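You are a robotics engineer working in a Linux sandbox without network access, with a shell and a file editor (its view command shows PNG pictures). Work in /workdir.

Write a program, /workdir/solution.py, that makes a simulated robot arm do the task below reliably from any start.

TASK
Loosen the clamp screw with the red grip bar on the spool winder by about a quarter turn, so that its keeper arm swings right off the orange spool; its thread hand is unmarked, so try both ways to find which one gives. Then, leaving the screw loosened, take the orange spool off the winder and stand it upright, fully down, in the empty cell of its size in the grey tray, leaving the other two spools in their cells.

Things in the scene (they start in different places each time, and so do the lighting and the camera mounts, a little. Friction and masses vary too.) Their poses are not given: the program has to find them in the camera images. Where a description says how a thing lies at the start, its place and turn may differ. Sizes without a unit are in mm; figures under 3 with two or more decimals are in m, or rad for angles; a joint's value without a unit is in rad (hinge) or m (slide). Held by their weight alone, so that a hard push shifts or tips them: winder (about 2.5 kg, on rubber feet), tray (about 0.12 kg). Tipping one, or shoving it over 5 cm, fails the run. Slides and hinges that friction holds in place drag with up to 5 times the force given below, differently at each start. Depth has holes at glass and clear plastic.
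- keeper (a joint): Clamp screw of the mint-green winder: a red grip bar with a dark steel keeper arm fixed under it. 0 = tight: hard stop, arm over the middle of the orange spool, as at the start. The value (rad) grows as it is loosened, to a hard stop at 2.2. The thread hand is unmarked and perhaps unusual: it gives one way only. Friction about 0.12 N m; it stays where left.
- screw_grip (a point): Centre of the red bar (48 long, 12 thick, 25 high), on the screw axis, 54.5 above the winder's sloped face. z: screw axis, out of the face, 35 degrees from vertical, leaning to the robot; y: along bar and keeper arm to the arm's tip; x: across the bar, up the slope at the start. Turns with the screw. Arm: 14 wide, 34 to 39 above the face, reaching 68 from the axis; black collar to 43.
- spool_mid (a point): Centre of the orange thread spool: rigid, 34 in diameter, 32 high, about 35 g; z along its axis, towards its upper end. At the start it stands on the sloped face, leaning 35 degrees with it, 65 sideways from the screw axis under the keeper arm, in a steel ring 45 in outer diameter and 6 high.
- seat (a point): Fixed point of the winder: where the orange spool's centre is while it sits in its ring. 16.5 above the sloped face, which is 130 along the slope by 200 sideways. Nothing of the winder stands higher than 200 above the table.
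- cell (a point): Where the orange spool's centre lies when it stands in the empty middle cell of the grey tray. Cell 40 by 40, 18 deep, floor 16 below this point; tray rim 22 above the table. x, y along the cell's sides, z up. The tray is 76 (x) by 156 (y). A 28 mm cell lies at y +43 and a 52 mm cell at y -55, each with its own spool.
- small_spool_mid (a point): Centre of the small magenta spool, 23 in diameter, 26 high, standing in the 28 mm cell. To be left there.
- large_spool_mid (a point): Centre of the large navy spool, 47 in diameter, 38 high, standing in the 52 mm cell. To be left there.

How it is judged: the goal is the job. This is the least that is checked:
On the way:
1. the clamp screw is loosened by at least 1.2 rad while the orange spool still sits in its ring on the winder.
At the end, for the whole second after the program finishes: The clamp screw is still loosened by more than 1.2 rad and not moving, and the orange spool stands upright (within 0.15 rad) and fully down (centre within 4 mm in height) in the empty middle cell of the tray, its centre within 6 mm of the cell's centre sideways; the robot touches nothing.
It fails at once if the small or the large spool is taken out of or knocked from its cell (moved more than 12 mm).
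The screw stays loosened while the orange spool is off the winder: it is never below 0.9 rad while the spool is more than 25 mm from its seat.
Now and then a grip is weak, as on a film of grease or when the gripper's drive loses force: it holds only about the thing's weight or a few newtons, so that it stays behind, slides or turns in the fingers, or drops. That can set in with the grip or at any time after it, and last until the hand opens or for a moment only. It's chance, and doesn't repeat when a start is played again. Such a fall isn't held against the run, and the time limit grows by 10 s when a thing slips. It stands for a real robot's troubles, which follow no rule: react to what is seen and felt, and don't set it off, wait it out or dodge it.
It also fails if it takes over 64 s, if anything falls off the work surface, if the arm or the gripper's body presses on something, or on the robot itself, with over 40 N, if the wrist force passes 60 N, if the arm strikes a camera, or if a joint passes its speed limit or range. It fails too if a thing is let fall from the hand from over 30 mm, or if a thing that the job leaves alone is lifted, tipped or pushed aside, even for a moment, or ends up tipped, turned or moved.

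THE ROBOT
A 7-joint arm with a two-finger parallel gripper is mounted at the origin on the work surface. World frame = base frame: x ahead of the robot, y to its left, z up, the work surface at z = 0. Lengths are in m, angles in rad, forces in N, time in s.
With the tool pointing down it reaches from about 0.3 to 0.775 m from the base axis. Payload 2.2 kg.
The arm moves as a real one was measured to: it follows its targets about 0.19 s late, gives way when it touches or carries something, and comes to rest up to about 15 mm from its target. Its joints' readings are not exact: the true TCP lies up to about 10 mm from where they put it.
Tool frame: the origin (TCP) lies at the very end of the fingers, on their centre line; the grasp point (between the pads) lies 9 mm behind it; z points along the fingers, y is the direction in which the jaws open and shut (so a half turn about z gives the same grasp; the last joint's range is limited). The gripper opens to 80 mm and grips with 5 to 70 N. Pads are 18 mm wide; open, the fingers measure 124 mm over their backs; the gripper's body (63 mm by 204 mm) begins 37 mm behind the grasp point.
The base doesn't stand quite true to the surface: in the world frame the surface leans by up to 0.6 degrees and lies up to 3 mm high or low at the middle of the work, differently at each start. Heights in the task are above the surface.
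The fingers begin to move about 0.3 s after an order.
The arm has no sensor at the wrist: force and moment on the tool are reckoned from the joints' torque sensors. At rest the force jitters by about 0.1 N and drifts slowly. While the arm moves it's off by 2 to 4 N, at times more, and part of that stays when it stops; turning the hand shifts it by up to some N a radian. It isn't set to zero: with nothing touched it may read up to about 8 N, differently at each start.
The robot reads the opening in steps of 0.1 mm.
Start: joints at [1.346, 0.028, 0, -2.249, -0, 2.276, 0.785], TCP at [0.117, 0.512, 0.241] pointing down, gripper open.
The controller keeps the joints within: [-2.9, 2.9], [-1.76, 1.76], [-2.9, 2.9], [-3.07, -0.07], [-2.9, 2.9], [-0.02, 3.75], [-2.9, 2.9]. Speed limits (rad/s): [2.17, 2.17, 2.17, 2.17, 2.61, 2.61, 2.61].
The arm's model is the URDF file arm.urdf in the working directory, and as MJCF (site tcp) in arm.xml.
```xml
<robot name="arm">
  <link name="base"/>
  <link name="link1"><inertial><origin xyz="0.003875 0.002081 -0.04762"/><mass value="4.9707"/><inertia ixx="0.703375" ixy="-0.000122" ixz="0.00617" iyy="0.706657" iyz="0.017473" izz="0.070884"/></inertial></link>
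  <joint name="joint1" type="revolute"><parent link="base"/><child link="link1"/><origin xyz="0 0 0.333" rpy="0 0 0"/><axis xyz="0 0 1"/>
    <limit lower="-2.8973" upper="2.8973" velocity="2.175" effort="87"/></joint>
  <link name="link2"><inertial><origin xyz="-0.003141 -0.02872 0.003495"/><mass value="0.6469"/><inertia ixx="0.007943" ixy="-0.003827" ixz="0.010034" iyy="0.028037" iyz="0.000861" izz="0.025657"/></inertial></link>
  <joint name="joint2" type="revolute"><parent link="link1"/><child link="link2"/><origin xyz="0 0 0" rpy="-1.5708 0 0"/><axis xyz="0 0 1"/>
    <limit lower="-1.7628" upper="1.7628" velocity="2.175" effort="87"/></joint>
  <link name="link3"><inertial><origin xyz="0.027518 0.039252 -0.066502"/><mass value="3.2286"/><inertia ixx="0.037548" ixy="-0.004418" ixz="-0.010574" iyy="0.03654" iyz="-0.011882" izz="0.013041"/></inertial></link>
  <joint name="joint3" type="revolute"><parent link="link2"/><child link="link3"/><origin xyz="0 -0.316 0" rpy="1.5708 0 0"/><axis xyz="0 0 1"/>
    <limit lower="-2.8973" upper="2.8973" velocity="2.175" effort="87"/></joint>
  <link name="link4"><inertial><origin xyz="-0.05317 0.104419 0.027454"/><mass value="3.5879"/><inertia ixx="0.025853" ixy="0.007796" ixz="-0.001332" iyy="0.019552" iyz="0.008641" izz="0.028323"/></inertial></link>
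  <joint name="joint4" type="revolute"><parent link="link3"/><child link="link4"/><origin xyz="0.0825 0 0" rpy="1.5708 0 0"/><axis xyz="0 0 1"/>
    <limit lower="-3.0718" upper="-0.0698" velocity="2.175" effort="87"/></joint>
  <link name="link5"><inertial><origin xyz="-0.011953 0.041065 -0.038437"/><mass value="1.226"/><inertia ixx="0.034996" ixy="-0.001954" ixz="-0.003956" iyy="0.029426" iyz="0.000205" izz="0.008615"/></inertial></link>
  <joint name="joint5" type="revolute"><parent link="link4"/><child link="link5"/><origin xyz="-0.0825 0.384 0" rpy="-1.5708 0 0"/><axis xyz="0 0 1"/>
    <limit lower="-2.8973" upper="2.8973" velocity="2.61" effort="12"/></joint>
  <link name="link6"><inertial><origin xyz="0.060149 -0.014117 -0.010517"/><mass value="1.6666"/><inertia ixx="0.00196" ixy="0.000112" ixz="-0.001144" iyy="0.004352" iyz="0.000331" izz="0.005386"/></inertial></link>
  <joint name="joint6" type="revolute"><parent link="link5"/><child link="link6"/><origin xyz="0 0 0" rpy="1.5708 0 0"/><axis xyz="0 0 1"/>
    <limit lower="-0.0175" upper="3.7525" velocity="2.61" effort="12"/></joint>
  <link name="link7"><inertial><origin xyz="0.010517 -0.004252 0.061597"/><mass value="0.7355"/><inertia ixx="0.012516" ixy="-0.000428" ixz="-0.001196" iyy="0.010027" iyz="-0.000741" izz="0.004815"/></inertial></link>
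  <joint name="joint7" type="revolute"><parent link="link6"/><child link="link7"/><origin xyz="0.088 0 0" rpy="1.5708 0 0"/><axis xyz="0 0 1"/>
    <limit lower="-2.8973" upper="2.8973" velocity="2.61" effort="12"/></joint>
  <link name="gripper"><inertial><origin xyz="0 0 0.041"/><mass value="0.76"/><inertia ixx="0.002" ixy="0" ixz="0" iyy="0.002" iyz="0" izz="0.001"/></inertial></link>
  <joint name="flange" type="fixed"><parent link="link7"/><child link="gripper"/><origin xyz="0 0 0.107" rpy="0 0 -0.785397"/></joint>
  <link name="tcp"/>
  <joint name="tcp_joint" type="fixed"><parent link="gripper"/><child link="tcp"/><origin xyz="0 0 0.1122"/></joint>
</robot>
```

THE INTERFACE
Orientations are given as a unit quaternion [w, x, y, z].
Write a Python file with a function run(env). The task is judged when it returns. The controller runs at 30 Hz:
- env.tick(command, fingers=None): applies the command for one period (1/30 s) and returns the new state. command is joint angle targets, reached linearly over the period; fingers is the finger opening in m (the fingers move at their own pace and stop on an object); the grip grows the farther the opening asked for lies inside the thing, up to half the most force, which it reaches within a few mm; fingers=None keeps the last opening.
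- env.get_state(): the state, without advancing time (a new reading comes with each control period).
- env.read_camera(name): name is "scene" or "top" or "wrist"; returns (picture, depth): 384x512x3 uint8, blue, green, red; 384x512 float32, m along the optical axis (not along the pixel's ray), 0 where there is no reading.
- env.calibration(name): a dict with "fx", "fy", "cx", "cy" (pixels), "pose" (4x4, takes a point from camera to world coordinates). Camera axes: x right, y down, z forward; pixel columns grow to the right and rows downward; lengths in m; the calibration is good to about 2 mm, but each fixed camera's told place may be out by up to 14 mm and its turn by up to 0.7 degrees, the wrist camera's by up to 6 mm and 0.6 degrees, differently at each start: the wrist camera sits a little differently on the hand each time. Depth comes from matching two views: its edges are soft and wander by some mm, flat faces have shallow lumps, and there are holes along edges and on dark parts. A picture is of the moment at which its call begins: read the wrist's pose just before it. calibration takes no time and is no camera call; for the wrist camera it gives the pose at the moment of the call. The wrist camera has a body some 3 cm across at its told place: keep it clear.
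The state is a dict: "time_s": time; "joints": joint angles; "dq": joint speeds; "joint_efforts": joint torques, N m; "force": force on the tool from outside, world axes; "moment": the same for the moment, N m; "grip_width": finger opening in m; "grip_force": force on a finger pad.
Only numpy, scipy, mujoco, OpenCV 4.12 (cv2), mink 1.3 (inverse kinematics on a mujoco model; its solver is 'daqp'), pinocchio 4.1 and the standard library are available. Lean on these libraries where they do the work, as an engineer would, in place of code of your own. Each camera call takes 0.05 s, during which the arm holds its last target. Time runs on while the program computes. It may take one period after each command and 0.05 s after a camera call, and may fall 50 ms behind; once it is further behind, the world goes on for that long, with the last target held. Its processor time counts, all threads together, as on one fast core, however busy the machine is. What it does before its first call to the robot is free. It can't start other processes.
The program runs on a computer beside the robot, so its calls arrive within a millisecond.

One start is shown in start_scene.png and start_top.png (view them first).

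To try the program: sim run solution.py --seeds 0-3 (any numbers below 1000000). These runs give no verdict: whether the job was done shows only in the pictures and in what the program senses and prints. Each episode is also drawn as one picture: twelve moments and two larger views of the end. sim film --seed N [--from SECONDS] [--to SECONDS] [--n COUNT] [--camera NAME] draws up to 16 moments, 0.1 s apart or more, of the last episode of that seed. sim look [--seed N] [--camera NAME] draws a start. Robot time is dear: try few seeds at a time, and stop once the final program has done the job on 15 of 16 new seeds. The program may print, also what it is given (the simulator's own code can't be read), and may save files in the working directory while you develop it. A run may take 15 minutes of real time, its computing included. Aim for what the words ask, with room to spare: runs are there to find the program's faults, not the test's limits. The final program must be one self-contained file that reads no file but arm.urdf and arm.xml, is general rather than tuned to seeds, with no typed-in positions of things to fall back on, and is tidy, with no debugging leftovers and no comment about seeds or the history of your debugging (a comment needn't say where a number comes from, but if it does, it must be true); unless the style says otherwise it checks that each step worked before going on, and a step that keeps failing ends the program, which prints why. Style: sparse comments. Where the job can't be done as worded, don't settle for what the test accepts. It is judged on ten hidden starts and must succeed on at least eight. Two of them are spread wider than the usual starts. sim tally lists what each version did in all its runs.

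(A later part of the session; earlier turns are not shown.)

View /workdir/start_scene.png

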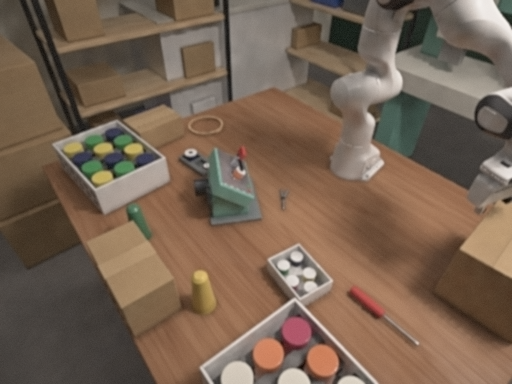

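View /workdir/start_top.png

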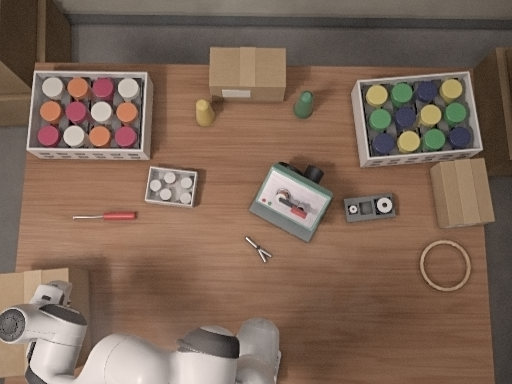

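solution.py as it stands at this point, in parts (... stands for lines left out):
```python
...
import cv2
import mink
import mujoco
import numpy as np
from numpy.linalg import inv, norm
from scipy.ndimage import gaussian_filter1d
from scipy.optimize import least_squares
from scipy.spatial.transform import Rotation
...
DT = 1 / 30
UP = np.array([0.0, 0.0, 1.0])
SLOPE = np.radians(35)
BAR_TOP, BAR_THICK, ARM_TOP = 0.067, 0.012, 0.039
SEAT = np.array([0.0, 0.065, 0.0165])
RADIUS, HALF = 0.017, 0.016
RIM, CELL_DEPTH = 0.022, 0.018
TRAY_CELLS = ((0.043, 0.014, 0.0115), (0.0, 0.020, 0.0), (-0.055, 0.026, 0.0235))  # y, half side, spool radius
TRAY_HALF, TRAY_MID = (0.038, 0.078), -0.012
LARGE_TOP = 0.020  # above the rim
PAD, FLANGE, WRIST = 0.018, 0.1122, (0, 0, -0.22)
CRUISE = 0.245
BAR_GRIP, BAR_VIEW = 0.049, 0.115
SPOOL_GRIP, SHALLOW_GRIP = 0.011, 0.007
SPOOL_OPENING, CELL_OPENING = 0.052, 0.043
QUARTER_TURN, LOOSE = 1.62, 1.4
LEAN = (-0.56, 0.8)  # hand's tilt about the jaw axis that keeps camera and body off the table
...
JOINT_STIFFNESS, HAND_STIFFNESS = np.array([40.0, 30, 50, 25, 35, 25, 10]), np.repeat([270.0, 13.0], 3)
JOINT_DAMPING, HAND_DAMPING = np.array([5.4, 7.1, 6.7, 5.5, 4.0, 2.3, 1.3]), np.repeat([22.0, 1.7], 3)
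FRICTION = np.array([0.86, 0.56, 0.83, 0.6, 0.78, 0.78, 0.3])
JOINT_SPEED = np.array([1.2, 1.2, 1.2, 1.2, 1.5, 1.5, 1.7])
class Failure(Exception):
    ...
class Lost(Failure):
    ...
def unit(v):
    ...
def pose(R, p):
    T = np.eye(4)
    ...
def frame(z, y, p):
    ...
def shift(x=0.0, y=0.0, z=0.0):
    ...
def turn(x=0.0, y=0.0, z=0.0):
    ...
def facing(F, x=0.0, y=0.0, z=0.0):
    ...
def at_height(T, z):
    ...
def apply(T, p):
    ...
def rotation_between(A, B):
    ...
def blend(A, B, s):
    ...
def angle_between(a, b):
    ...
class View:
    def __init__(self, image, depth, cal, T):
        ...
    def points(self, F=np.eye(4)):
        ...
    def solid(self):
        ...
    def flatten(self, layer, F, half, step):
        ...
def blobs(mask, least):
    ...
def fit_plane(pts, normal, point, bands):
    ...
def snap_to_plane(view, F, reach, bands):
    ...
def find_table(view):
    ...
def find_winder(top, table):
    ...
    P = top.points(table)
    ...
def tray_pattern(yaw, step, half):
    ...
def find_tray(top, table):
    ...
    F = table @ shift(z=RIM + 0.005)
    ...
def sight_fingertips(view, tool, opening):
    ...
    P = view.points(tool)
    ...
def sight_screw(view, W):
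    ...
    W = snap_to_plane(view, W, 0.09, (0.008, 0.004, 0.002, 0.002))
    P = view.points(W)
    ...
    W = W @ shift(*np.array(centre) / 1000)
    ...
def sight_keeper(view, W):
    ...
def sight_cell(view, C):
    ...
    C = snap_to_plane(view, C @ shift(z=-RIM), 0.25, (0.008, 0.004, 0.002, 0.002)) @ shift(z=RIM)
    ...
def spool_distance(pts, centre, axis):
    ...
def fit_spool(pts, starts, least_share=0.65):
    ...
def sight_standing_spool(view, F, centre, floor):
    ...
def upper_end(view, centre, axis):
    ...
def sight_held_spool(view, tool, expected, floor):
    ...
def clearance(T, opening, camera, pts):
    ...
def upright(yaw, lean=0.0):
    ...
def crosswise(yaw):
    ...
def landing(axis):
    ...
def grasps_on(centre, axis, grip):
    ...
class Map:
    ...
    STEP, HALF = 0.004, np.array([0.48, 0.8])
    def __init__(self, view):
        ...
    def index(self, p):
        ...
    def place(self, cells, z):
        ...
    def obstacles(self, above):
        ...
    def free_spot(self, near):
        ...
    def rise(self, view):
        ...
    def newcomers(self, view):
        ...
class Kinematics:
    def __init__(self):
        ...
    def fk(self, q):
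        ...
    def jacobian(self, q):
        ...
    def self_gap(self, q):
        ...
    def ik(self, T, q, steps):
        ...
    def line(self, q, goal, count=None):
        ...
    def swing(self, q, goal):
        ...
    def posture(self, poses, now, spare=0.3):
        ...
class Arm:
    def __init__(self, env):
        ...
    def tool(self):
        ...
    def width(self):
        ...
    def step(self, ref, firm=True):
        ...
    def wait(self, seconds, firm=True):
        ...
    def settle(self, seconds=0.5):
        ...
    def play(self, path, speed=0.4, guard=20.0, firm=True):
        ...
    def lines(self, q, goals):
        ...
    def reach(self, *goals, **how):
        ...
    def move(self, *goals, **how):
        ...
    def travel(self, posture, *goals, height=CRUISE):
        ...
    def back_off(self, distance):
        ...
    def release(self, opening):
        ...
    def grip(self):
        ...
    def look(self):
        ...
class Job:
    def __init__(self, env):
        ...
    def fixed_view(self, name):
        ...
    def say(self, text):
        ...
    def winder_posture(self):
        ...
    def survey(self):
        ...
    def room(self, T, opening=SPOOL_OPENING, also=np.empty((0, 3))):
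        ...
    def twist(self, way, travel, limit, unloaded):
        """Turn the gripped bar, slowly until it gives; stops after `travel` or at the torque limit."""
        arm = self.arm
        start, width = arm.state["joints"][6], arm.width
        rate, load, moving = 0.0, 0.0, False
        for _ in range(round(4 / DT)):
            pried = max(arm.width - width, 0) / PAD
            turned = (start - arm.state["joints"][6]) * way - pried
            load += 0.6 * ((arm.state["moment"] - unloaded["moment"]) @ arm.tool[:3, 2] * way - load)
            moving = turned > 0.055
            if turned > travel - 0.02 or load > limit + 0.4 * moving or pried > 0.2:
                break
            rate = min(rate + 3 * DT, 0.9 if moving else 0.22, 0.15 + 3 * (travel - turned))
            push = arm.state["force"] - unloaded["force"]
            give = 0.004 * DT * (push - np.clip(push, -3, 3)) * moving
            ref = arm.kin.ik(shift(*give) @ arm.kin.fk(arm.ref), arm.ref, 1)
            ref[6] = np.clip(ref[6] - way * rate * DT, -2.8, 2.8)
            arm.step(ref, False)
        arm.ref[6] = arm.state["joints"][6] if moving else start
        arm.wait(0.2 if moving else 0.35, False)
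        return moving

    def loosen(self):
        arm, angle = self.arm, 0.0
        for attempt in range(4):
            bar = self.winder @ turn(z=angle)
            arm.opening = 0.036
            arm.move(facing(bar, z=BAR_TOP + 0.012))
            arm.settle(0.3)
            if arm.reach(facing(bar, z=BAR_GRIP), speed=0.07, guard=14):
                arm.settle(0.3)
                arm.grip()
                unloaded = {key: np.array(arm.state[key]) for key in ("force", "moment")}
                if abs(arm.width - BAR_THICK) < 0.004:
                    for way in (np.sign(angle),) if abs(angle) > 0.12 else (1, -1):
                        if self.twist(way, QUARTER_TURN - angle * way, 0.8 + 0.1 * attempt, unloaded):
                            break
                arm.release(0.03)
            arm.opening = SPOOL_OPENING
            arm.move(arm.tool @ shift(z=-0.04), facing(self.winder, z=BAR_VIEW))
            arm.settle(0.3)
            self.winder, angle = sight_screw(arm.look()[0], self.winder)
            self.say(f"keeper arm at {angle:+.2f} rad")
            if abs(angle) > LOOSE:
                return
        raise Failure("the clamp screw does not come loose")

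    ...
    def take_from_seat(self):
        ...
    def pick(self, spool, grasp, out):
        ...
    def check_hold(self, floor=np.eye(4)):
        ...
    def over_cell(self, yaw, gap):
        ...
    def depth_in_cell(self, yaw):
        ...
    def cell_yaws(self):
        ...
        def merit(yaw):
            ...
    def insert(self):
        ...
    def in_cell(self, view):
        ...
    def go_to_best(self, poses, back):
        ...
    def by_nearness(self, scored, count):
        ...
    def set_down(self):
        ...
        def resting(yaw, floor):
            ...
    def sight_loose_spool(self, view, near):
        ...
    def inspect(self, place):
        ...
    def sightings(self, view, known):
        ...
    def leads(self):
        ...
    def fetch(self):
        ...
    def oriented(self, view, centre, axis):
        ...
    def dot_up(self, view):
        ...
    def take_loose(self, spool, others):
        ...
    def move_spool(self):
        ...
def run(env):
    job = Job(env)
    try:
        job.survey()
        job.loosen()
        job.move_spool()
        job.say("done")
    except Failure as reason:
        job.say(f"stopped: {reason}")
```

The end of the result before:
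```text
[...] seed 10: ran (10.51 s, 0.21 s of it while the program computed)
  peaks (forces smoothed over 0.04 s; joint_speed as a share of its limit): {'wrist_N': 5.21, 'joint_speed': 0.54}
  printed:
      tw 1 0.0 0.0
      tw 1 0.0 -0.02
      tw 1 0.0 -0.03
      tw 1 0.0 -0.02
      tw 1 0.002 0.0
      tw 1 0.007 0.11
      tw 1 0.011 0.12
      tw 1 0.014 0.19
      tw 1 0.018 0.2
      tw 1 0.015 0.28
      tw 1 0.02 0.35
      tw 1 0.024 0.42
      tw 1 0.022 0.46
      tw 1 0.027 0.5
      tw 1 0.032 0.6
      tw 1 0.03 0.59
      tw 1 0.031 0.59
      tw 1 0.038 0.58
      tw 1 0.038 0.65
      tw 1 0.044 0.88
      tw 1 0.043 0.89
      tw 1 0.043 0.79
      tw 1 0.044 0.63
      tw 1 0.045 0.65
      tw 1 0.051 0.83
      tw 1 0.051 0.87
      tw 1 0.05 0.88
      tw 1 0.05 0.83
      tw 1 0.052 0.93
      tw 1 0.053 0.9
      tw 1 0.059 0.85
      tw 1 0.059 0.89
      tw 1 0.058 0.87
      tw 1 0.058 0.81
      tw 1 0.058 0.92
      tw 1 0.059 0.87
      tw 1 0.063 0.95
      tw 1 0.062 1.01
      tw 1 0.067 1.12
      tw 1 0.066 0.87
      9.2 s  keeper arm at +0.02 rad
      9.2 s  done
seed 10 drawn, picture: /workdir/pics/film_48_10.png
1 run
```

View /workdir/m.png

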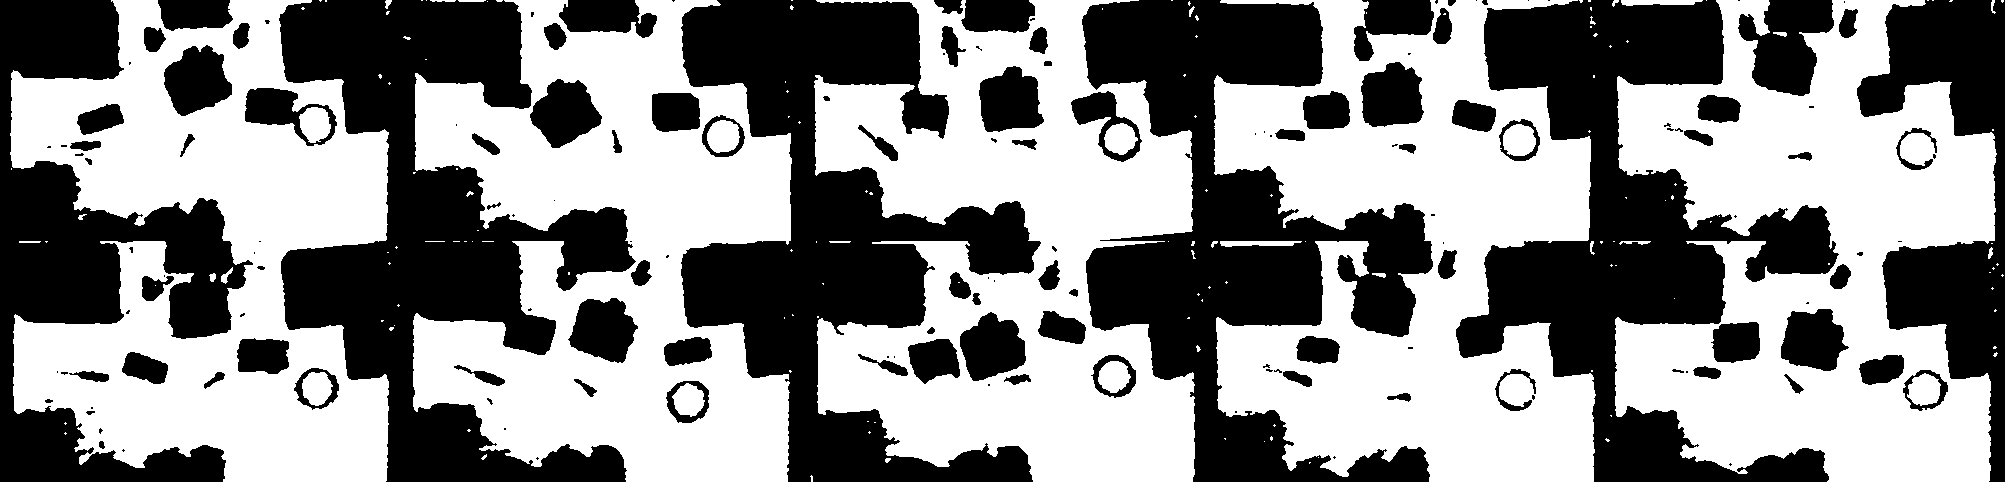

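```bash
cd /workdir; python - <<'E'
exec(open('ed.py').read())
rep("pried = max(arm.width - width, 0) / PAD","pried = max(arm.width - width, 0) / (0.7 * PAD)")
rep("rate, load, moving = 0.0, 0.0, False","rate = load = turned = 0.0")
rep("moving = turned > 0.055","moving = turned > 0.06")
rep("load > limit + 0.4 * moving or pried > 0.2","load > limit + 0.3 * (turned > 0.12) or pried > 0.25")
rep('''        arm.ref[6] = arm.state["joints"][6] if moving else start
        arm.wait(0.2 if moving else 0.35, False)
        return moving''','''        gave = turned > 0.1
        arm.ref[6] = arm.state["joints"][6] if gave else start
        arm.wait(0.2 if gave else 0.4, False)
        return gave''')
rep("0.8 + 0.1 * attempt","0.95 + 0.1 * attempt")
save()
E
(cat solution.py | sed 's/^            moving = turned > 0.06/&\n            print("  tw",way,round(turned,3),round(pried,3),round(load,2),round(arm.state["grip_force"]))/; s/^        job.move_spool()/        pass/; s/QUARTER_TURN - angle \* way, 0.95/0.15, 0.95/; s/^            if abs(angle) > LOOSE:/            if True:/') > ex.py; sim run ex.py --seeds 10,2
```

```text
seed 10: ran (11.2 s, 0.13 s of it while the program computed)
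  peaks (forces smoothed over 0.04 s; joint_speed as a share of its limit): {'wrist_N': 4.0, 'joint_speed': 0.54}
  printed:
      tw 1 0.0 0.0 0.0 35
      tw 1 0.0 0.0 -0.01 35
      tw 1 0.0 0.0 -0.03 35
      tw 1 0.0 0.0 -0.03 35
      tw 1 0.002 0.0 0.03 35
      tw 1 0.007 0.0 0.11 35
      tw 1 0.011 0.0 0.23 35
      tw 1 0.014 0.0 0.28 35
      tw 1 0.018 0.0 0.32 35
      tw 1 0.013 0.009 0.29 36
      tw 1 0.017 0.009 0.36 36
      tw 1 0.021 0.009 0.37 36
      tw 1 0.017 0.019 0.42 36
      tw 1 0.021 0.019 0.48 37
      tw 1 0.026 0.019 0.54 37
      tw 1 0.022 0.028 0.51 37
      tw 1 0.02 0.037 0.49 37
      tw 1 0.027 0.037 0.69 37
      tw 1 0.024 0.046 0.75 38
      tw 1 0.03 0.046 0.76 38
      tw 1 0.026 0.056 0.79 39
      tw 1 0.023 0.065 0.81 37
      tw 1 0.022 0.074 0.68 38
      tw 1 0.02 0.084 0.76 38
      tw 1 0.026 0.084 0.69 39
      tw 1 0.023 0.093 0.71 40
      tw 1 0.019 0.102 0.85 41
      tw 1 0.017 0.111 0.81 38
      tw 1 0.016 0.121 0.8 39
      tw 1 0.014 0.13 0.9 40
      tw 1 0.02 0.13 1.06 41
      tw -1 -0.0 0.0 0.22 34
      tw -1 0.003 0.0 0.05 35
      tw -1 0.004 0.0 -0.06 34
      tw -1 0.007 0.0 -0.04 34
      tw -1 0.014 0.0 -0.07 35
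      tw -1 0.022 0.0 0.16 35
      tw -1 0.028 0.0 0.46 35
      tw -1 0.033 0.0 0.63 35
      tw -1 0.038 0.0 0.75 35
      tw -1 0.044 0.0 0.81 35
      tw -1 0.05 0.0 0.68 35
      tw -1 0.056 0.0 0.64 35
      tw -1 0.062 0.0 0.45 35
      tw -1 0.069 0.0 0.56 35
      tw -1 0.076 0.0 0.68 35
      tw -1 0.084 0.0 0.69 35
      tw -1 0.095 0.0 0.72 35
      tw -1 0.108 0.0 0.72 35
      tw -1 0.119 0.0 0.68 35
      tw -1 0.13 0.0 0.64 35
      9.8 s  keeper arm at -0.12 rad
      9.8 s  done
seed 2: ran (10.62 s, 0.16 s of it while the program computed)
  peaks (forces smoothed over 0.04 s; joint_speed as a share of its limit): {'wrist_N': 7.39, 'joint_speed': 0.54}
  printed:
      tw 1 0.0 0.0 0.0 35
      tw 1 -0.0 0.0 -0.01 35
      tw 1 -0.0 0.0 -0.01 35
      tw 1 0.0 0.0 0.01 35
      tw 1 0.003 0.0 0.13 35
      tw 1 0.008 0.0 0.27 35
      tw 1 0.011 0.0 0.43 35
      tw 1 0.015 0.0 0.56 35
      tw 1 0.018 0.0 0.72 35
      tw 1 0.022 0.0 0.86 36
      tw 1 0.017 0.009 0.9 36
      tw 1 0.022 0.009 0.92 36
      tw 1 0.026 0.009 0.92 36
      tw 1 0.022 0.019 0.98 36
      tw -1 -0.0 0.0 -0.15 35
      tw -1 0.0 0.0 -0.2 35
      tw -1 0.0 0.0 -0.22 35
      tw -1 0.002 0.0 -0.16 35
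      tw -1 0.007 0.0 -0.03 35
      tw -1 0.013 0.0 0.09 35
      tw -1 0.017 0.0 0.29 35
      tw -1 0.021 0.0 0.32 35
      tw -1 0.025 0.0 0.36 35
      tw -1 0.03 0.0 0.47 35
      tw -1 0.036 0.0 0.5 35
      tw -1 0.042 0.0 0.51 35
      tw -1 0.048 0.0 0.47 35
      tw -1 0.055 0.0 0.44 35
      tw -1 0.061 0.0 0.4 35
      tw -1 0.068 0.0 0.5 35
      tw -1 0.075 0.0 0.56 35
      tw -1 0.083 0.0 0.52 35
      tw -1 0.095 0.0 0.5 35
      tw -1 0.107 0.0 0.47 35
      tw -1 0.119 0.0 0.42 35
      tw -1 0.13 0.0 0.33 35
      9.3 s  keeper arm at -0.14 rad
      9.3 s  done
seed 2 drawn, picture: /workdir/pics/film_50_2.png
seed 10 drawn, picture: /workdir/pics/film_50_10.png
2 run
```

```bash
cd /workdir; sed -i 's/load > limit + 0.3 \* (turned > 0.12)/load > limit + 0.3 * moving/' solution.py; rm d/shot_*; cat solution.py wrap.txt > ex.py; sim run ex.py --seeds 11-14,20,21,23,25 | grep -v -e drawn
```

```text
seed 11: ran (27.55 s, 0.58 s of it while the program computed)
  peaks (forces smoothed over 0.04 s; joint_speed as a share of its limit): {'wrist_N': 6.32, 'joint_speed': 0.65}
  printed:
    tag 0.1788
      7.2 s        . twist 1 False w=0.0118 f=35
      9.8 s        . twist -1 True w=0.0118 f=35
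     12.0 s  keeper arm at -1.60 rad
     12.0 s        . cell_yaws [2.24]
     16.4 s        . check_hold [ 0.4 -0.2  5.6] [-0.  0. -1.] w=0.0332 f=35 cell=[0.5261 0.4004 0.0185]
     17.6 s        . check_hold [ 0.3 -0.1  5.6] [-0.01 -0.01 -1.  ] w=0.0332 f=35 cell=[0.5261 0.4004 0.0185]
     17.6 s        . cell_yaws [2.24]
     21.3 s        . check_hold [ 0.5 -0.   5.6] [-0.  0. -1.] w=0.0332 f=35 cell=[0.5261 0.4004 0.0185]
     22.6 s        . check_hold [0.4 0.1 5.6] [-0. -0. -1.] w=0.0332 f=35 cell=[0.5262 0.4046 0.02  ]
     26.1 s  spool 0.7 mm off centre, +0.1 mm in height, tilted 0.01 rad
     26.1 s  done
seed 12: ran (25.5 s, 0.6 s of it while the program computed)
  peaks (forces smoothed over 0.04 s; joint_speed as a share of its limit): {'wrist_N': 5.01, 'joint_speed': 0.65}
  printed:
    tag 0.1871
      7.4 s        . twist 1 False w=0.0118 f=35
      9.6 s        . twist -1 True w=0.0118 f=35
     11.7 s  keeper arm at -1.41 rad
     11.7 s        . cell_yaws [3.14 0.  ]
     16.1 s        . check_hold [-0.1  0.   5.6] [-0.01 -0.01 -1.  ] w=0.0332 f=35 cell=[ 0.4818 -0.1841  0.0248]
     17.1 s        . check_hold [-0.2 -0.1  5.6] [-0.  0. -1.] w=0.0332 f=35 cell=[ 0.4818 -0.1841  0.0248]
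     17.1 s        . cell_yaws [3.14 0.  ]
     19.2 s        . check_hold [-0.1 -0.   5.6] [-0. -0. -1.] w=0.0332 f=35 cell=[ 0.4818 -0.1841  0.0248]
     20.5 s        . check_hold [-0.1 -0.1  5.6] [ 0.  0. -1.] w=0.0332 f=35 cell=[ 0.4808 -0.1834  0.0218]
     24.1 s  spool 0.8 mm off centre, -0.1 mm in height, tilted 0.01 rad
     24.1 s  done
seed 13: ran (26.65 s, 0.65 s of it while the program computed)
  peaks (forces smoothed over 0.04 s; joint_speed as a share of its limit): {'wrist_N': 7.34, 'joint_speed': 0.65}
  printed:
    tag 0.2269
      7.1 s        . twist 1 False w=0.0118 f=35
      9.7 s        . twist -1 True w=0.0118 f=35
     12.0 s  keeper arm at -1.62 rad
     12.0 s        . cell_yaws [3.14 0.  ]
     16.6 s        . check_hold [-1.3 -0.2  5.6] [-0.   -0.01 -1.  ] w=0.0332 f=35 cell=[ 0.5903 -0.181   0.0249]
     17.7 s        . check_hold [-1.4 -0.1  5.6] [ 0.01  0.01 -1.  ] w=0.0332 f=35 cell=[ 0.5903 -0.181   0.0249]
     17.7 s        . cell_yaws [3.14 0.  ]
     20.3 s        . check_hold [-1.1  0.1  5.6] [ 0.   -0.01 -1.  ] w=0.0332 f=35 cell=[ 0.5903 -0.181   0.0249]
     21.6 s        . check_hold [-1.2  0.1  5.6] [-0. -0. -1.] w=0.0332 f=35 cell=[ 0.5879 -0.187   0.0232]
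     25.2 s  spool 0.8 mm off centre, +0.0 mm in height, tilted 0.01 rad
     25.2 s  done
seed 14: ran (27.44 s, 0.57 s of it while the program computed)
  peaks (forces smoothed over 0.04 s; joint_speed as a share of its limit): {'wrist_N': 7.82, 'joint_speed': 0.66}
  printed:
    tag 0.2050
      7.8 s        . twist 1 False w=0.0118 f=35
     10.3 s        . twist -1 True w=0.0118 f=35
     12.6 s  keeper arm at -1.62 rad
     12.6 s        . cell_yaws [3.14 0.  ]
     16.9 s        . check_hold [0.9 0.2 5.7] [-0.  0. -1.] w=0.0332 f=35 cell=[0.5769 0.2306 0.0224]
     18.1 s        . check_hold [0.9 0.1 5.6] [-0.  0. -1.] w=0.0332 f=35 cell=[0.5769 0.2306 0.0224]
     18.1 s        . cell_yaws [3.14 0.  ]
     21.2 s        . check_hold [0.8 0.1 5.7] [-0.01 -0.   -1.  ] w=0.0332 f=35 cell=[0.5769 0.2306 0.0224]
     22.4 s        . check_hold [0.9 0.3 5.7] [-0.01 -0.   -1.  ] w=0.0332 f=35 cell=[0.5766 0.2366 0.0229]
     26.0 s  spool 0.2 mm off centre, +0.1 mm in height, tilted 0.00 rad
     26.0 s  done
seed 20: ran (27.33 s, 0.53 s of it while the program computed)
  peaks (forces smoothed over 0.04 s; joint_speed as a share of its limit): {'wrist_N': 4.77, 'joint_speed': 0.65}
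  printed:
    tag 0.2053
      7.3 s        . twist 1 False w=0.0118 f=35
      9.9 s        . twist -1 True w=0.0118 f=35
     12.1 s  keeper arm at -1.60 rad
     12.1 s        . cell_yaws [3.14 0.  ]
     16.5 s        . check_hold [ 0.9 -0.2  5.4] [ 0.  0. -1.] w=0.0332 f=35 cell=[0.4442 0.331  0.019 ]
     17.6 s        . check_hold [ 0.8 -0.3  5.4] [ 0.01 -0.   -1.  ] w=0.0332 f=35 cell=[0.4442 0.331  0.019 ]
     17.6 s        . cell_yaws [3.14 0.  ]
     20.9 s        . check_hold [0.7 0.  5.3] [-0.   -0.01 -1.  ] w=0.0332 f=35 cell=[0.4442 0.331  0.019 ]
     22.2 s        . check_hold [ 0.7 -0.1  5.4] [ 0.  0. -1.] w=0.0332 f=35 cell=[0.4489 0.3414 0.0218]
     25.9 s  spool 0.7 mm off centre, +0.1 mm in height, tilted 0.01 rad
     25.9 s  done
seed 21: ran (32.32 s, 0.5 s of it while the program computed)
  peaks (forces smoothed over 0.04 s; joint_speed as a share of its limit): {'wrist_N': 6.33, 'joint_speed': 0.66}
  printed:
    tag 0.2295
      7.2 s        . twist 1 False w=0.0118 f=34
      7.9 s        . twist -1 False w=0.0118 f=35
      9.4 s  keeper arm at -0.03 rad
     12.9 s        . twist 1 False w=0.0118 f=35
     15.4 s        . twist -1 True w=0.0118 f=35
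     17.7 s  keeper arm at -1.59 rad
     17.7 s        . cell_yaws [3.14 0.  ]
     22.2 s        . check_hold [-0.7 -0.1  5.4] [ 0.  0. -1.] w=0.0332 f=35 cell=[0.4755 0.4088 0.0328]
     23.4 s        . check_hold [-0.7 -0.2  5.4] [-0.  0. -1.] w=0.0332 f=35 cell=[0.4755 0.4088 0.0328]
     23.4 s        . cell_yaws [3.14 0.  ]
     26.0 s        . check_hold [-0.7  0.1  5.5] [-0.  0. -1.] w=0.0332 f=35 cell=[0.4755 0.4088 0.0328]
     27.4 s        . check_hold [-0.8 -0.1  5.5] [-0. -0. -1.] w=0.0332 f=35 cell=[0.4698 0.414  0.0236]
     30.9 s  spool 1.4 mm off centre, +0.0 mm in height, tilted 0.00 rad
     30.9 s  done
seed 23: ran (31.69 s, 0.47 s of it while the program computed)
  peaks (forces smoothed over 0.04 s; joint_speed as a share of its limit): {'wrist_N': 5.3, 'joint_speed': 0.65}
  printed:
    tag 0.1984
      7.5 s        . twist 1 False w=0.0118 f=35
      9.0 s        . twist -1 True w=0.0118 f=35
     10.7 s  keeper arm at -0.71 rad
     15.4 s        . twist -1.0 True w=0.0118 f=35
     17.7 s  keeper arm at -1.62 rad
     17.7 s        . cell_yaws [0.3]
     21.9 s        . check_hold [ 0.7 -0.   5.3] [ 0.  0. -1.] w=0.0332 f=35 cell=[ 0.5335 -0.2982  0.0295]
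     23.1 s        . check_hold [ 0.8 -0.   5.3] [-0.   -0.01 -1.  ] w=0.0332 f=35 cell=[ 0.5335 -0.2982  0.0295]
     23.1 s        . cell_yaws [0.3]
     25.5 s        . check_hold [0.8 0.1 5.4] [ 0. -0. -1.] w=0.0332 f=35 cell=[ 0.5335 -0.2982  0.0295]
     26.8 s        . check_hold [ 0.9 -0.1  5.4] [ 0. -0. -1.] w=0.0332 f=35 cell=[ 0.5367 -0.3009  0.0246]
     30.3 s  spool 1.4 mm off centre, +0.1 mm in height, tilted 0.01 rad
     30.3 s  done
seed 25: ran (29.52 s, 0.42 s of it while the program computed)
  peaks (forces smoothed over 0.04 s; joint_speed as a share of its limit): {'wrist_N': 6.91, 'joint_speed': 0.65}
  printed:
    tag 0.2010
     10.6 s        . twist 1 False w=0.0118 f=35
     13.1 s        . twist -1 True w=0.0118 f=35
     15.3 s  keeper arm at -1.60 rad
     15.3 s        . cell_yaws [0.6]
     19.8 s        . check_hold [ 0.4 -0.3  5.7] [-0.01  0.   -1.  ] w=0.0332 f=35 cell=[ 0.5057 -0.3741  0.0266]
     20.9 s        . check_hold [ 0.3 -0.3  5.8] [ 0.    0.01 -1.  ] w=0.0332 f=35 cell=[ 0.5057 -0.3741  0.0266]
     20.9 s        . cell_yaws [0.6]
     23.4 s        . check_hold [ 0.5 -0.1  5.7] [ 0. -0. -1.] w=0.0332 f=35 cell=[ 0.5057 -0.3741  0.0266]
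     24.7 s        . check_hold [ 0.4 -0.   5.8] [-0.    0.01 -1.  ] w=0.0332 f=35 cell=[ 0.502  -0.3748  0.0217]
     28.1 s  spool 1.2 mm off centre, +0.1 mm in height, tilted 0.00 rad
     28.1 s  done
8 run
```

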